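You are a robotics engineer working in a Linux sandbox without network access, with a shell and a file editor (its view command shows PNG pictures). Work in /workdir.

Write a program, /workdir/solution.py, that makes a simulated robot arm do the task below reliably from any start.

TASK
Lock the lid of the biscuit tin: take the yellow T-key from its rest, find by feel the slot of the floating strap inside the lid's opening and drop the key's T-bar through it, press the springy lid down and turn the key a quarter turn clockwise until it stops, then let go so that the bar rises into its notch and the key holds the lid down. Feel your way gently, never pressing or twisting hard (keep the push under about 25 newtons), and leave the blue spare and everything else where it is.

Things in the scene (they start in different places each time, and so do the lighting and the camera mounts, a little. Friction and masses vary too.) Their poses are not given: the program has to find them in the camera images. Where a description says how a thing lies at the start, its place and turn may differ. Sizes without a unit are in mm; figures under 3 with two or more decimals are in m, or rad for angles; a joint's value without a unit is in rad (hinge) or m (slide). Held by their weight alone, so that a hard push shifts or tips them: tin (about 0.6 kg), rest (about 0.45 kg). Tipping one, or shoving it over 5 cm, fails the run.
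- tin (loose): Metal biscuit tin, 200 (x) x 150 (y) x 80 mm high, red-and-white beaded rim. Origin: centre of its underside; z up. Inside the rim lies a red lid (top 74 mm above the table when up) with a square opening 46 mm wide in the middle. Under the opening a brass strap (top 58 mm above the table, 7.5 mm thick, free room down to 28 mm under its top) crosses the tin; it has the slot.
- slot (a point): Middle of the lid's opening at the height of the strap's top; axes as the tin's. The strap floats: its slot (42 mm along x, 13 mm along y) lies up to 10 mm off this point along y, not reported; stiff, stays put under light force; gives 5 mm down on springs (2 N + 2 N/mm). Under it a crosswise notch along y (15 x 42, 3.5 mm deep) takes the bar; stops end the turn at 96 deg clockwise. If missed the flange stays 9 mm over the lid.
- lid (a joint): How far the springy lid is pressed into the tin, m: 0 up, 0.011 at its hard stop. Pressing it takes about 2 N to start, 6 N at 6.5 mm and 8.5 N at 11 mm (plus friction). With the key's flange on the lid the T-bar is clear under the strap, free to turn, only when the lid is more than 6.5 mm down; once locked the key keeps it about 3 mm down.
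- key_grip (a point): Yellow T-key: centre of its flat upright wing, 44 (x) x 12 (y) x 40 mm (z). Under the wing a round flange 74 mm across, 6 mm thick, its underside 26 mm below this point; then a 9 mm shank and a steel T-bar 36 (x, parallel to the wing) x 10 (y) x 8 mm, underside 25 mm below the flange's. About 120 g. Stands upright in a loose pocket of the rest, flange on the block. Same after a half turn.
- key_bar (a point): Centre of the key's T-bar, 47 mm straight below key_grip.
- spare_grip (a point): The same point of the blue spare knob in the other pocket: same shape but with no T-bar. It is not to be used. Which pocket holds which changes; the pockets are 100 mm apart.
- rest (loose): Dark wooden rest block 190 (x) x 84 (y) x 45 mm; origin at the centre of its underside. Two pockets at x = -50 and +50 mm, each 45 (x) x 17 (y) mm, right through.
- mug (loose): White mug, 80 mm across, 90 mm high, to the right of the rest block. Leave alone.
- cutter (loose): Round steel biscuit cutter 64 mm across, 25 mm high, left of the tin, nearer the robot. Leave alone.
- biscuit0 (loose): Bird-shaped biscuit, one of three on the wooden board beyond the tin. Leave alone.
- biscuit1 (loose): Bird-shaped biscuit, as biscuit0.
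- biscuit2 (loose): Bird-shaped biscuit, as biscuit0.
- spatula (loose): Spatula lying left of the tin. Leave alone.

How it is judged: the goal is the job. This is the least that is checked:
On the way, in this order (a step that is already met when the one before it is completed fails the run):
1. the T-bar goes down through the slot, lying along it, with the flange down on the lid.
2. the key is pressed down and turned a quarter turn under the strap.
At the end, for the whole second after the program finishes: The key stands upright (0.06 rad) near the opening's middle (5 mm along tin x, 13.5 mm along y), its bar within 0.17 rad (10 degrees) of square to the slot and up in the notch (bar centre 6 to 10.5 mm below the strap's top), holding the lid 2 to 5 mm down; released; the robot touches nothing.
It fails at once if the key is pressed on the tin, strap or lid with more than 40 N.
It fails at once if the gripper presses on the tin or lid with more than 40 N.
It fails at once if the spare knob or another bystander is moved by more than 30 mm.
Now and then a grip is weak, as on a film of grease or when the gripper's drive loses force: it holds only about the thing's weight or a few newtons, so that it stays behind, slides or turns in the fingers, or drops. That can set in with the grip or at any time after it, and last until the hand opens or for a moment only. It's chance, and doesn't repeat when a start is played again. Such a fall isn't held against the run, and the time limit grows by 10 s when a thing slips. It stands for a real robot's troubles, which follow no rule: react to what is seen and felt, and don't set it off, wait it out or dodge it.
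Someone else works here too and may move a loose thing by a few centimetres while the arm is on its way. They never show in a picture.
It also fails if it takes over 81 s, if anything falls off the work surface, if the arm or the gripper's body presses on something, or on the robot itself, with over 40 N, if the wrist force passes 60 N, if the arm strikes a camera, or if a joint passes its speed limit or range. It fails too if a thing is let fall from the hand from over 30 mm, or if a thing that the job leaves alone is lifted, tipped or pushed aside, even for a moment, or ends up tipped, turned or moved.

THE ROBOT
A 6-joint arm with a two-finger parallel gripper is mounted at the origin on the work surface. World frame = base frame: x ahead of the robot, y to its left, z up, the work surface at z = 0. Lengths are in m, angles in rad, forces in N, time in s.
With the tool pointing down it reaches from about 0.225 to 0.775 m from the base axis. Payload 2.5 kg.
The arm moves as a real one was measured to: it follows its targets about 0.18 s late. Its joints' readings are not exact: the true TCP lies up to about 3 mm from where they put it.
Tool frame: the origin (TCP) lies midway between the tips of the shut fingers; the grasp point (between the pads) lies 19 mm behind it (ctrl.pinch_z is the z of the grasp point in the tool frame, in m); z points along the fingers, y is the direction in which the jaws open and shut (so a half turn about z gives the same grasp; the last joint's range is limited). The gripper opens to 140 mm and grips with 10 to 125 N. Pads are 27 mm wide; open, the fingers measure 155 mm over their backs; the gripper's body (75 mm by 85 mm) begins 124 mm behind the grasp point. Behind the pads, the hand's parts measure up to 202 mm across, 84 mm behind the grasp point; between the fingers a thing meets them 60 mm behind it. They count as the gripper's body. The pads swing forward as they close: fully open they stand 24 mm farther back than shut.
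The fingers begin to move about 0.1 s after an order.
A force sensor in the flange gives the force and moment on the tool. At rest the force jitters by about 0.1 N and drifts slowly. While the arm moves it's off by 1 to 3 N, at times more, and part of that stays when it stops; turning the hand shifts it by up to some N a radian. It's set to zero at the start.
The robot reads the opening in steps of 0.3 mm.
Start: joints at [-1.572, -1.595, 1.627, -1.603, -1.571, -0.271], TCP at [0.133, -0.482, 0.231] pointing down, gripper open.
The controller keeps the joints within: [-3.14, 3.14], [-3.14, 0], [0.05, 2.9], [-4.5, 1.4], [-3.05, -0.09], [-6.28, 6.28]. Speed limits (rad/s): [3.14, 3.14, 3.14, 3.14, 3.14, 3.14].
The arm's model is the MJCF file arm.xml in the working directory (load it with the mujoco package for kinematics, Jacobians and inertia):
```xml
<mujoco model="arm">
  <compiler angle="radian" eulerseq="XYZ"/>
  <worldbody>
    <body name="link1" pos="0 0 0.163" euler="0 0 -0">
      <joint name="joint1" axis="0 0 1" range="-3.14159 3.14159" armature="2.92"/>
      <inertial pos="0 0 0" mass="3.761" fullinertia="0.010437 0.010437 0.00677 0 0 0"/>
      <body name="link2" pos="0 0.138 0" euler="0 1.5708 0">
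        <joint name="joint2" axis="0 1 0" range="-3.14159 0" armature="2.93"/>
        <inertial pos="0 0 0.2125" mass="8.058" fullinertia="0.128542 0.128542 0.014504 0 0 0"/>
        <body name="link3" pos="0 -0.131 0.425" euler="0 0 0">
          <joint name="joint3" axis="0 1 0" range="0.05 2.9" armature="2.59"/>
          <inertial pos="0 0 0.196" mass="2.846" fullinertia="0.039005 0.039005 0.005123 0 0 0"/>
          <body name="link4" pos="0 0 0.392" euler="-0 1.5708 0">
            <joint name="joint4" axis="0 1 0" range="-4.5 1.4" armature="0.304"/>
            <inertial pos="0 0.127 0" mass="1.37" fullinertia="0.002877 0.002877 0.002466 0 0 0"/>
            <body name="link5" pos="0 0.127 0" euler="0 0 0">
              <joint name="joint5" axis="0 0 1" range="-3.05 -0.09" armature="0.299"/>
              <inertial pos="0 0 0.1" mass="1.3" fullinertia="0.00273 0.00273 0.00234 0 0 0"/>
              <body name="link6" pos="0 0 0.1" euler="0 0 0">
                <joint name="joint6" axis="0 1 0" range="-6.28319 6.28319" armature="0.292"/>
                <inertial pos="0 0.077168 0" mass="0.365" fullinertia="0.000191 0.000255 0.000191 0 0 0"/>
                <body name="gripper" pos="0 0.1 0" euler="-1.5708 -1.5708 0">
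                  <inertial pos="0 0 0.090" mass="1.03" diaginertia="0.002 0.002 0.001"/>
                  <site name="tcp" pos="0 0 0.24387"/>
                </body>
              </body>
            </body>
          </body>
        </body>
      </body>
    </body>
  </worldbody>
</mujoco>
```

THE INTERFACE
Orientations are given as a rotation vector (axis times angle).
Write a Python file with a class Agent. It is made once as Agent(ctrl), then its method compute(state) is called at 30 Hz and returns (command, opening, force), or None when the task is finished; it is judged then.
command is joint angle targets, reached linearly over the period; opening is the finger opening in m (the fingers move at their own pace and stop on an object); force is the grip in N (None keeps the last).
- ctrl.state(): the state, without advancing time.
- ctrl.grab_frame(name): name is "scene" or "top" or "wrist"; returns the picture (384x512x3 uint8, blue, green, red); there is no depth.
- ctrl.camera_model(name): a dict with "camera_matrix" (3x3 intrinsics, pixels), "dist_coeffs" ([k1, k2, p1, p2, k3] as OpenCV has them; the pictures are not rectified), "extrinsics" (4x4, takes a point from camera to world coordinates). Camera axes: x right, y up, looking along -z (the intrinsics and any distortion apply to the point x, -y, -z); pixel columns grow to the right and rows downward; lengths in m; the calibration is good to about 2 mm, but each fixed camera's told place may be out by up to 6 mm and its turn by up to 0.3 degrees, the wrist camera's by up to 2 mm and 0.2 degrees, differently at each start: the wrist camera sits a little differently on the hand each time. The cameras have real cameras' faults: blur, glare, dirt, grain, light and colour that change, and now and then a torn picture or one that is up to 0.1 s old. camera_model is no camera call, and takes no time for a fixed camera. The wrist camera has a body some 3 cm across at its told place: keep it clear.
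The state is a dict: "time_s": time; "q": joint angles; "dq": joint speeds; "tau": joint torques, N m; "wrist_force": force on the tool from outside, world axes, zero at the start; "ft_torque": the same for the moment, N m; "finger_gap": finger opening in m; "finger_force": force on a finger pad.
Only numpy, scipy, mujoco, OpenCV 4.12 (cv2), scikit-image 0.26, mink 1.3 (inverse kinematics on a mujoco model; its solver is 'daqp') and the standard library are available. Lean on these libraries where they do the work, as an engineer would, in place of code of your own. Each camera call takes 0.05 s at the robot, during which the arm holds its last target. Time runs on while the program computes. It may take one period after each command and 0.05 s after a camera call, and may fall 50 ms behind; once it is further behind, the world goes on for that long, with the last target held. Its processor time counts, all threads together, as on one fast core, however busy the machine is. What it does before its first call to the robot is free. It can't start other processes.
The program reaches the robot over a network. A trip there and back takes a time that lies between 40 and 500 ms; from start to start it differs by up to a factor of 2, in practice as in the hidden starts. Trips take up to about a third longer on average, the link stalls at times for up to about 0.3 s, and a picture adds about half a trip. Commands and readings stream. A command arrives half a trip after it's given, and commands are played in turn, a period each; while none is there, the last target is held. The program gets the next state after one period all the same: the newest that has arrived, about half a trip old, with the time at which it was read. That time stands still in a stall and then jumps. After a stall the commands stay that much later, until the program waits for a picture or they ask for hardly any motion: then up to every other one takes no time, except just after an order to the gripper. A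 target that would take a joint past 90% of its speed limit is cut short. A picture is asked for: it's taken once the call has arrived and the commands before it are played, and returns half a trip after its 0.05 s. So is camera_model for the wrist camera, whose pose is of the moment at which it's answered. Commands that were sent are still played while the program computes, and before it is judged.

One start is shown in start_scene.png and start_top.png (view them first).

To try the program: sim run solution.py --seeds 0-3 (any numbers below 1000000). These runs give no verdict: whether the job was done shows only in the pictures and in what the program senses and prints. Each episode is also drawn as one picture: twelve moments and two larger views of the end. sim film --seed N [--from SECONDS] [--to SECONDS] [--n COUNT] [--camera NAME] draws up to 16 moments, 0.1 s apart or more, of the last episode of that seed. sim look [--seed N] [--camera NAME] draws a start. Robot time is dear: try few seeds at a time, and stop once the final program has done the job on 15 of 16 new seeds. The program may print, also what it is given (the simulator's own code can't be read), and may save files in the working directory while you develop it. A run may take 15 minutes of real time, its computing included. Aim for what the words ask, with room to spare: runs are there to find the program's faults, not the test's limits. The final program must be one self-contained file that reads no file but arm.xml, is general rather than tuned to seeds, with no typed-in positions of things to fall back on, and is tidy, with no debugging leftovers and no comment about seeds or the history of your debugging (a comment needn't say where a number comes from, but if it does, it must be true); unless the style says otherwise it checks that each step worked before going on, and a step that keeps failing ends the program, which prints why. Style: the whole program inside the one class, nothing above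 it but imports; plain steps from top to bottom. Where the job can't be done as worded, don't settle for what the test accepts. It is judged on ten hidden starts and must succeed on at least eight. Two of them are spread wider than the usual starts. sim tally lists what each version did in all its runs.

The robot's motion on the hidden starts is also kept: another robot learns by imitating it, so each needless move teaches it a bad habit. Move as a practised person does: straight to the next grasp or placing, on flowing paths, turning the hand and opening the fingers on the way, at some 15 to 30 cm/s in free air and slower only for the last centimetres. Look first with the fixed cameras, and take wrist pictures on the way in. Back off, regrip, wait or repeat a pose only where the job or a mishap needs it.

View /workdir/start_scene.png

View /workdir/start_top.png

```bash
cd /workdir; ls -la; cat arm.xml | head -5; sim --help; nproc; python3 -V
```

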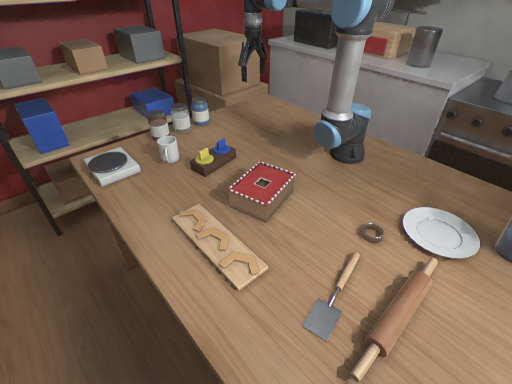

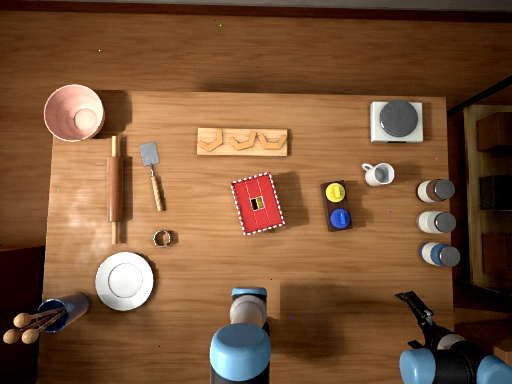

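```text
total 588
drwxr-xr-x  3 agent agent   4096 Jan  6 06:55 .
drwxr-xr-x 23 root  root    4096 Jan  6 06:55 ..
-rw-r--r--  1 agent agent   1910 Jan  1  1970 arm.xml
drwxr-xr-x  2 agent agent   4096 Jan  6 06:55 pics
-rw-r--r--  1 agent agent 291123 Jan  1  1970 start_scene.png
-rw-r--r--  1 agent agent 288206 Jan  1  1970 start_top.png
<mujoco model="arm">
  <compiler angle="radian" eulerseq="XYZ"/>
  <worldbody>
    <body name="link1" pos="0 0 0.163" euler="0 0 -0">
      <joint name="joint1" axis="0 0 1" range="-3.14159 3.14159" armature="2.92"/>
usage: sim [-h] {run,look,film,tally} ...

positional arguments:
  {run,look,film,tally}

options:
  -h, --help            show this help message and exit
4
Python 3.13.15
```

```bash
cd /workdir; for c in run look film tally; do sim $c --help; done; ls pics; sim tally; python3 -c "
import cv2
for n in ['top','scene']:
    im=cv2.imread(f'start_{n}.png')
    c=im[150:260,210:400] if n=='top' else im[120:230,140:330]
    cv2.imwrite(f'/tmp/{n}.png',cv2.resize(c,None,fx=6,fy=6,interpolation=cv2.INTER_CUBIC))
"
```

View /tmp/top.png

View /tmp/scene.png

```text
usage: sim run [-h] [--seeds SEEDS] [--film] program

positional arguments:
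  program

options:
  -h, --help     show this help message and exit
  --seeds SEEDS
  --film
usage: sim look [-h] [--seed SEED] [--camera CAMERA]

options:
  -h, --help       show this help message and exit
  --seed SEED
  --camera CAMERA
usage: sim film [-h] [--seed SEED] [--from START] [--to STOP] [--n N]
                [--camera CAMERA]

options:
  -h, --help       show this help message and exit
  --seed SEED
  --from START
  --to STOP
  --n N
  --camera CAMERA
usage: sim tally [-h] [program]

positional arguments:
  program

options:
  -h, --help  show this help message and exit
no runs yet
```

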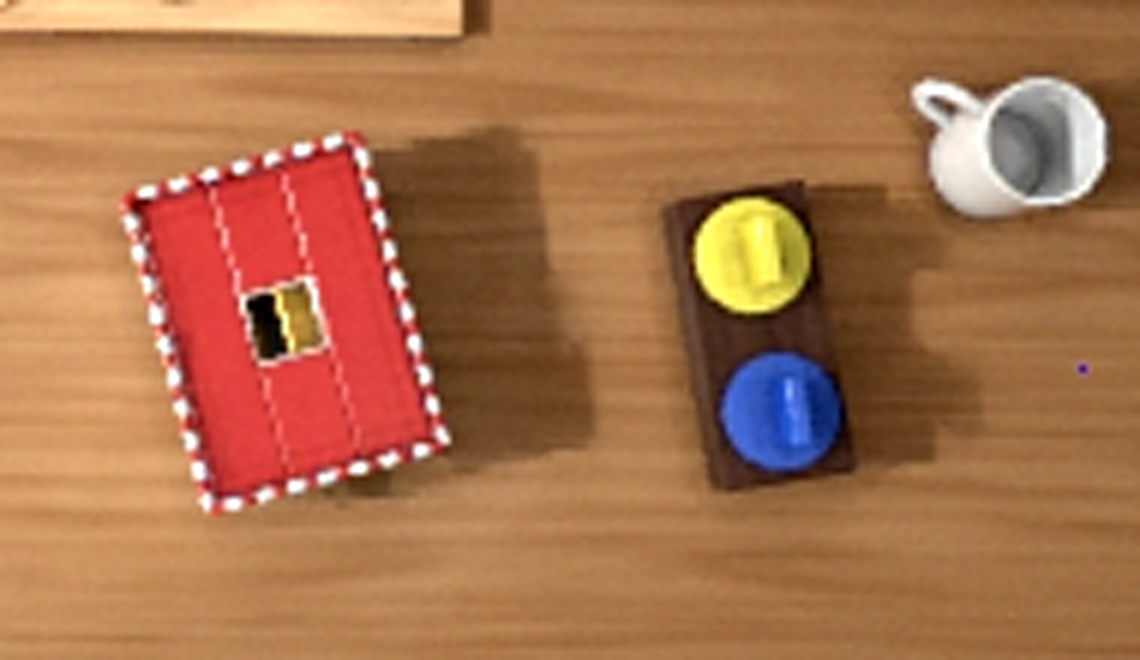

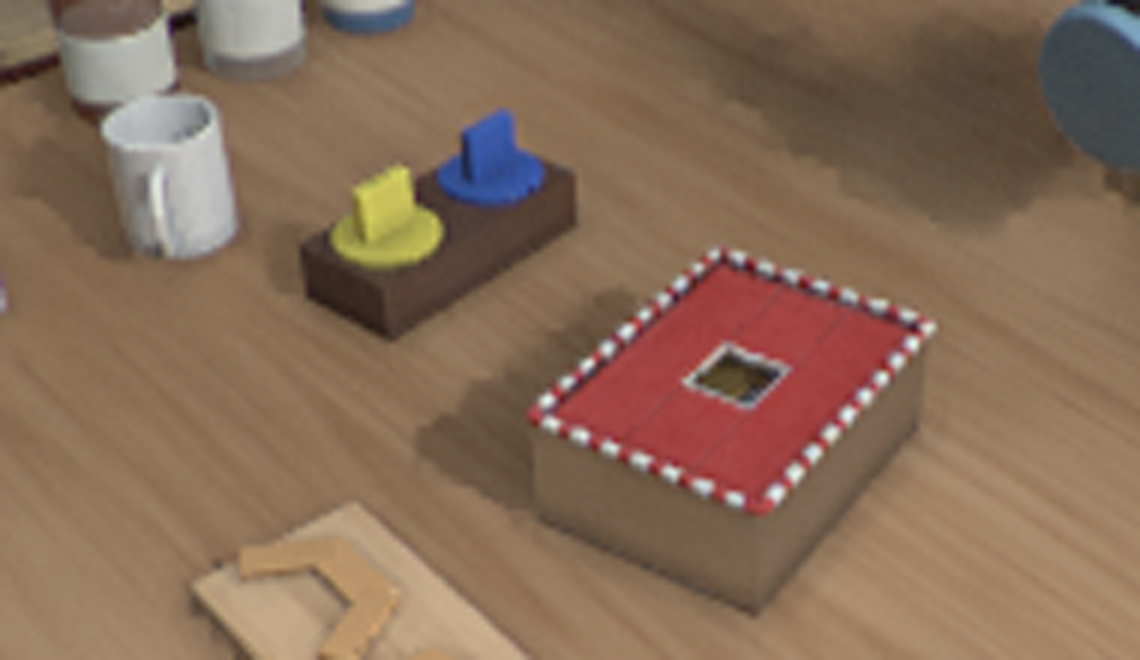

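```bash
cd /workdir; for s in 1 2 3 4 5 6 7 8; do sim look --seed $s --camera top; done; sim look --seed 1 --camera wrist; sim look --seed 1; ls -la pics
```

```text
picture: /workdir/pics/look_1.png
picture: /workdir/pics/look_2.png
picture: /workdir/pics/look_3.png
picture: /workdir/pics/look_4.png
picture: /workdir/pics/look_5.png
picture: /workdir/pics/look_6.png
picture: /workdir/pics/look_7.png
picture: /workdir/pics/look_8.png
picture: /workdir/pics/look_9.png
picture: /workdir/pics/look_10.png
total 2840
drwxr-xr-x 2 agent agent   4096 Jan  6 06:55 .
drwxr-xr-x 3 agent agent   4096 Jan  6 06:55 ..
-rw-r--r-- 1 agent agent 246312 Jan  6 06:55 look_1.png
-rw-r--r-- 1 agent agent 301428 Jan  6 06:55 look_10.png
-rw-r--r-- 1 agent agent 412895 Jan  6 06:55 look_2.png
-rw-r--r-- 1 agent agent 306813 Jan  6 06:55 look_3.png
-rw-r--r-- 1 agent agent 229083 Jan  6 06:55 look_4.png
-rw-r--r-- 1 agent agent 211582 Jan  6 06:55 look_5.png
-rw-r--r-- 1 agent agent 424701 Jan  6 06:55 look_6.png
-rw-r--r-- 1 agent agent 222784 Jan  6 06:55 look_7.png
-rw-r--r-- 1 agent agent 272648 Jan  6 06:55 look_8.png
-rw-r--r-- 1 agent agent 257468 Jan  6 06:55 look_9.png
```

```bash
cd /workdir; python3 -c "
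import cv2,numpy as np
ims=[cv2.imread(f'pics/look_{i}.png') for i in range(1,10)]
print([i.shape for i in ims])
cv2.imwrite('/tmp/m.png',np.vstack([np.hstack(ims[i:i+3]) for i in (0,3,6)]))
"
```

View /tmp/m.png

```text
[(384, 512, 3), (384, 512, 3), (384, 512, 3), (384, 512, 3), (384, 512, 3), (384, 512, 3), (384, 512, 3), (384, 512, 3), (384, 512, 3)]
```

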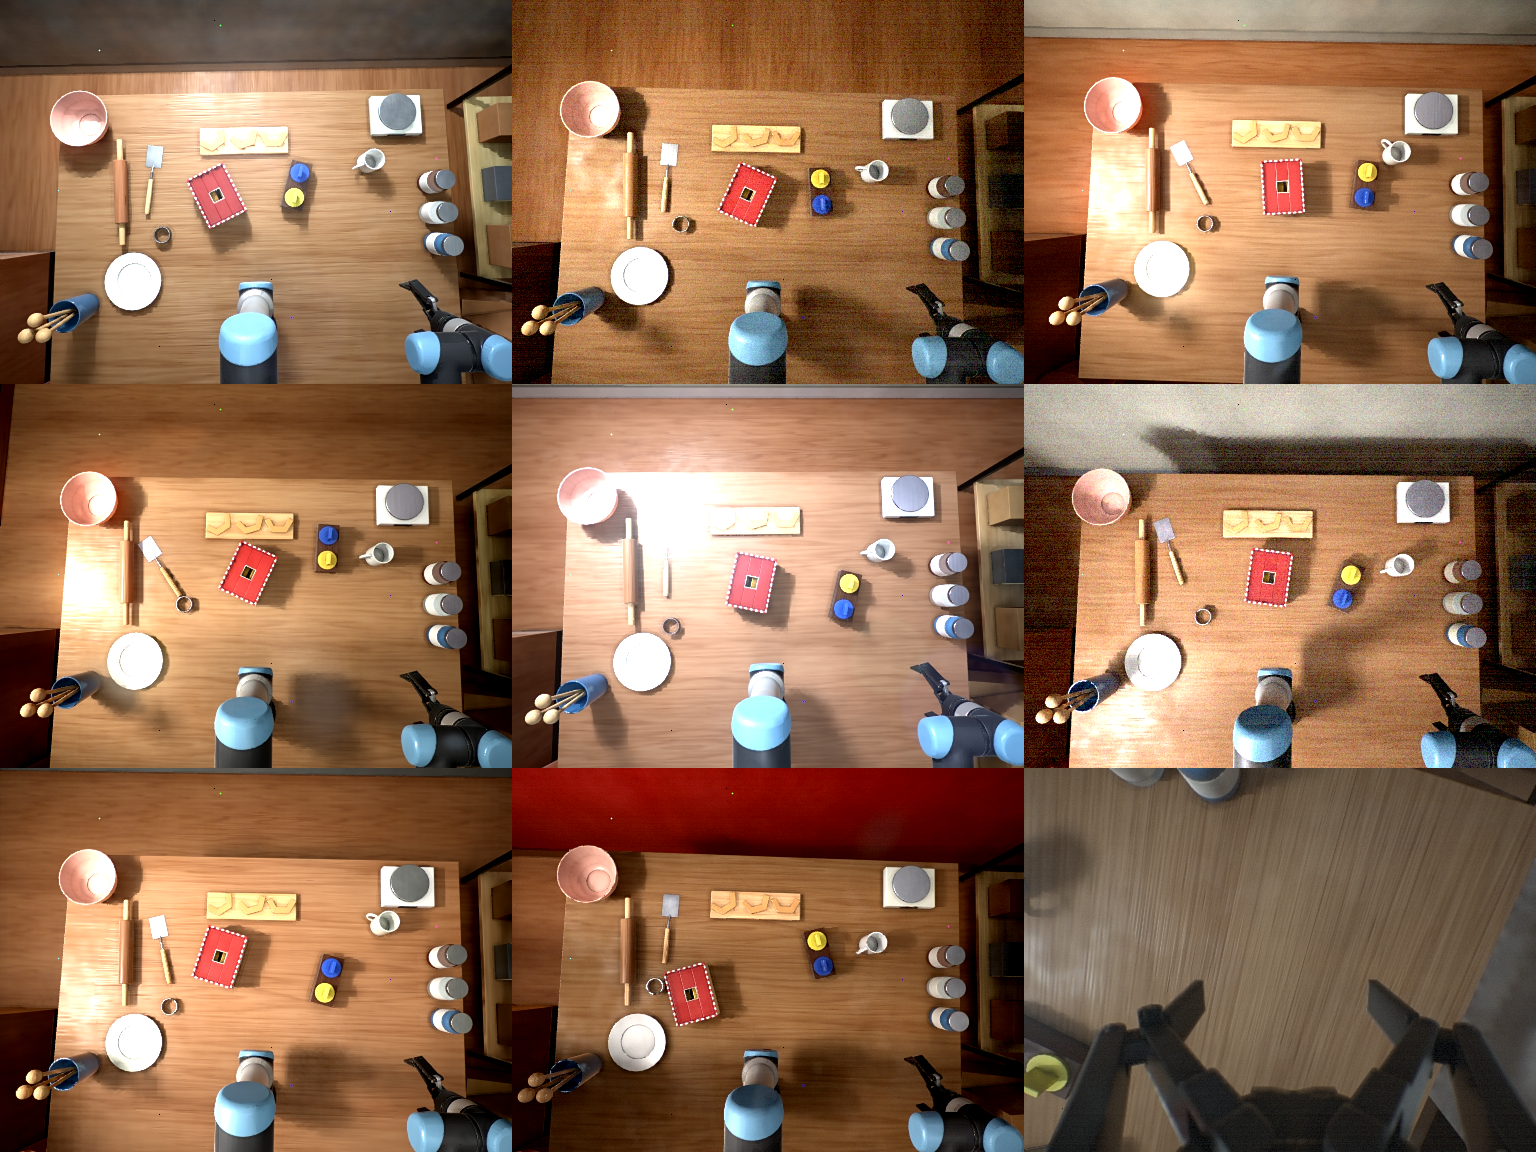

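```bash
mkdir -p /workdir/dev && cd /workdir && cat > dev/probe0.py <<'E'
import numpy as np, cv2, pickle, mujoco
class Agent:
    def __init__(s,ctrl):
        np.set_printoptions(precision=4,suppress=True)
        d={}
        print([a for a in dir(ctrl) if not a.startswith('_')], ctrl.pinch_z)
        print(ctrl.state())
        for n in ['top','scene','wrist']:
            d[n]=ctrl.camera_model(n); print(n,d[n],ctrl.state()['time_s'])
            d[n+'_im']=ctrl.grab_frame(n); print(ctrl.state()['time_s'])
        d['st']=ctrl.state()
        pickle.dump(d,open('dev/p0.pkl','wb'))
        m=mujoco.MjModel.from_xml_path('arm.xml');D=mujoco.MjData(m);D.qpos[:]=d['st']['q'];mujoco.mj_forward(m,D)
        T=np.eye(4);T[:3,:3]=D.site_xmat[0].reshape(3,3);T[:3,3]=D.site_xpos[0]
        print(T,np.linalg.inv(T)@d['wrist']['extrinsics'])
    def compute(s,st):
        print(st); return None
E
sim run dev/probe0.py --seeds 1
```

```text
seed 1: ran (1.77 s)
  peaks (forces smoothed over 0.04 s; joint_speed as a share of its limit): {'wrist_N': 0.02, 'joint_speed': 0.0}
  printed:
    ['Unreachable', 'camera_model', 'grab_frame', 'pinch_z', 'state'] -0.0188
    {'time_s': 0.0, 'q': array([-1.5723, -1.5945,  1.6272, -1.6035, -1.5708, -0.2713]), 'dq': array([-0.0003,  0.0004, -0.0009, -0.0005,  0.0017,  0.0005]), 'tau': array([  0.0082, -22.6701, -23.7044,  -2.643 ,   0.0099,   0.0077]), 'wrist_force': array([0., 0., 0.]), 'ft_torque': array([0.014 , 0.0093, 0.0053]), 'finger_force': 0.0, 'finger_gap': 0.139992}
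    top {'camera_matrix': array([[305.52,   0.  , 260.46],
           [  0.  , 305.52, 193.34],
           [  0.  ,   0.  ,   1.  ]]), 'dist_coeffs': array([0., 0., 0., 0., 0.]), 'extrinsics': array([[-0.0201,  0.9958, -0.0895,  0.4075],
           [-0.9998, -0.0203, -0.0007, -0.016 ],
           [-0.0025,  0.0895,  0.996 ,  1.2309],
           [ 0.    ,  0.    ,  0.    ,  1.    ]])} 0.0
    0.1167
    scene {'camera_matrix': array([[292.944,   0.   , 257.092],
           [  0.   , 292.984, 187.996],
           [  0.   ,   0.   ,   1.   ]]), 'dist_coeffs': array([-0.033 ,  0.0374,  0.0003, -0.0001, -0.013 ]), 'extrinsics': array([[-0.7349, -0.4184,  0.5337,  1.0362],
           [ 0.6782, -0.4607,  0.5726,  0.5664],
           [ 0.0063,  0.7827,  0.6223,  0.6791],
           [ 0.    ,  0.    ,  0.    ,  1.    ]])} 0.1167
    0.25
    wrist {'camera_matrix': array([[245.6533,   0.    , 255.5   ],
           [  0.    , 258.7733, 191.5   ],
           [  0.    ,   0.    ,   1.    ]]), 'dist_coeffs': array([0.0112, 0.0008, 0.    , 0.    , 0.    ]), 'extrinsics': array([[-0.9639,  0.2598,  0.0591,  0.1595],
           [-0.2664, -0.9391, -0.2171, -0.5522],
           [-0.0009, -0.225 ,  0.9744,  0.4528],
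           [ 0.    ,  0.    ,  0.    ,  1.    ]])} 0.3083
    0.45
    [[ 0.2665 -0.9638 -0.      0.1333]
     [-0.9638 -0.2665 -0.     -0.4819]
     [ 0.      0.     -1.      0.2312]
     [ 0.      0.      0.      1.    ]] [[-0.0001  0.9744  0.225   0.0748]
     [ 1.     -0.0001  0.0009 -0.0065]
     [ 0.0009  0.225  -0.9744 -0.2216]
     [ 0.      0.      0.      1.    ]]
    {'time_s': 0.45, 'q': array([-1.5723, -1.5945,  1.6272, -1.6035, -1.5708, -0.2713]), 'dq': array([ 0.0009, -0.    , -0.0008, -0.0006,  0.0007,  0.0011]), 'tau': array([  0.0007, -22.6946, -23.7164,  -2.6367,   0.0131,   0.0025]), 'wrist_force': array([ 0.0008, -0.0078,  0.3506]), 'ft_torque': array([ 0.0241, -0.0113,  0.0113]), 'finger_force': 0.0, 'finger_gap': 0.139992}
1 run
```

```bash
cd /workdir; mkdir -p dev/top; for s in $(seq 1 48); do f=$(sim look --seed $s --camera top | cut -d' ' -f2); mv $f dev/top/$s.png; done; python3 -c "
import cv2,numpy as np
ims=[cv2.imread(f'dev/top/{i}.png')[110:280,150:400] for i in range(1,49)]
cv2.imwrite('/tmp/m.png',np.vstack([np.hstack(ims[i:i+6]) for i in range(0,48,6)]))
"
```

View /tmp/m.png

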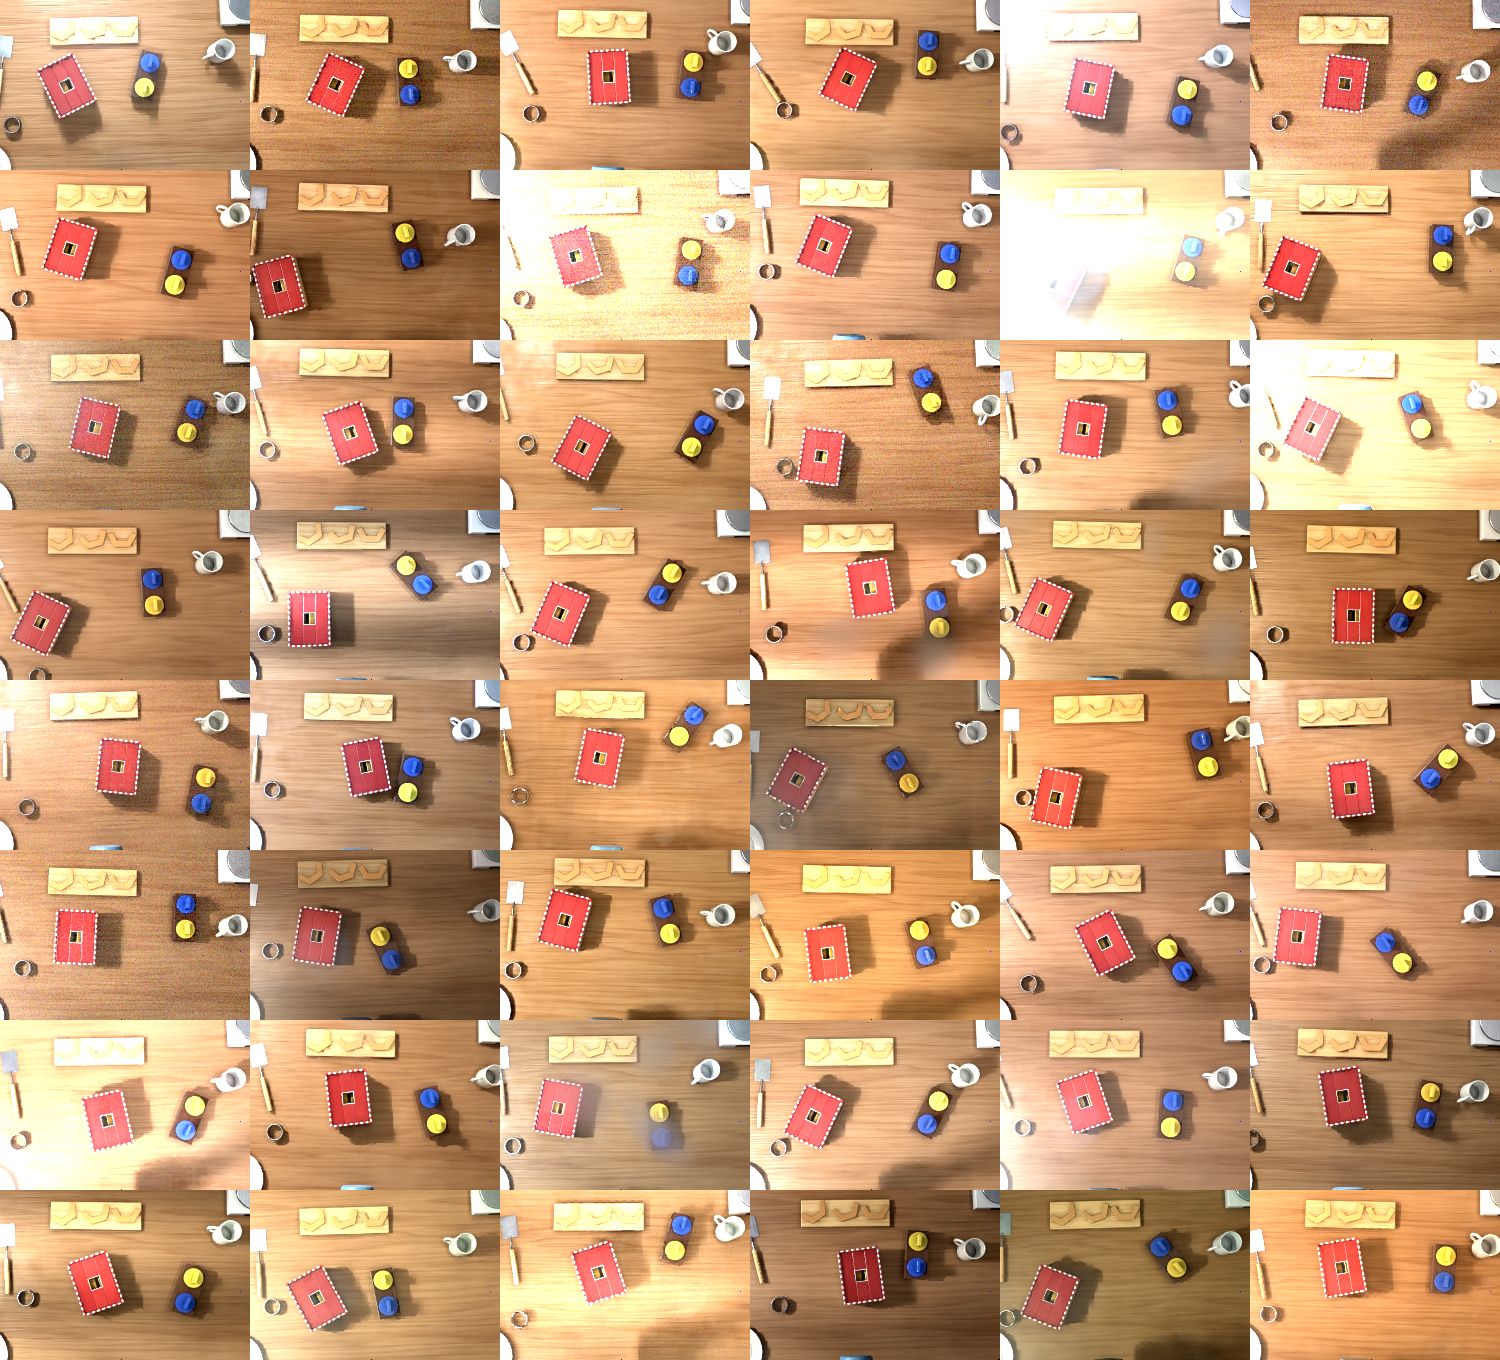

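```bash
cd /workdir; mkdir -p dev/scene; for s in $(seq 1 48); do f=$(sim look --seed $s --camera scene | cut -d' ' -f2); mv $f dev/scene/$s.png; done; python3 -c "
import cv2,numpy as np
ims=[cv2.imread(f'dev/scene/{i}.png')[100:270,130:380] for i in range(1,49)]
cv2.imwrite('/tmp/m.png',np.vstack([np.hstack(ims[i:i+6]) for i in range(0,48,6)]))
"
```

View /tmp/m.png

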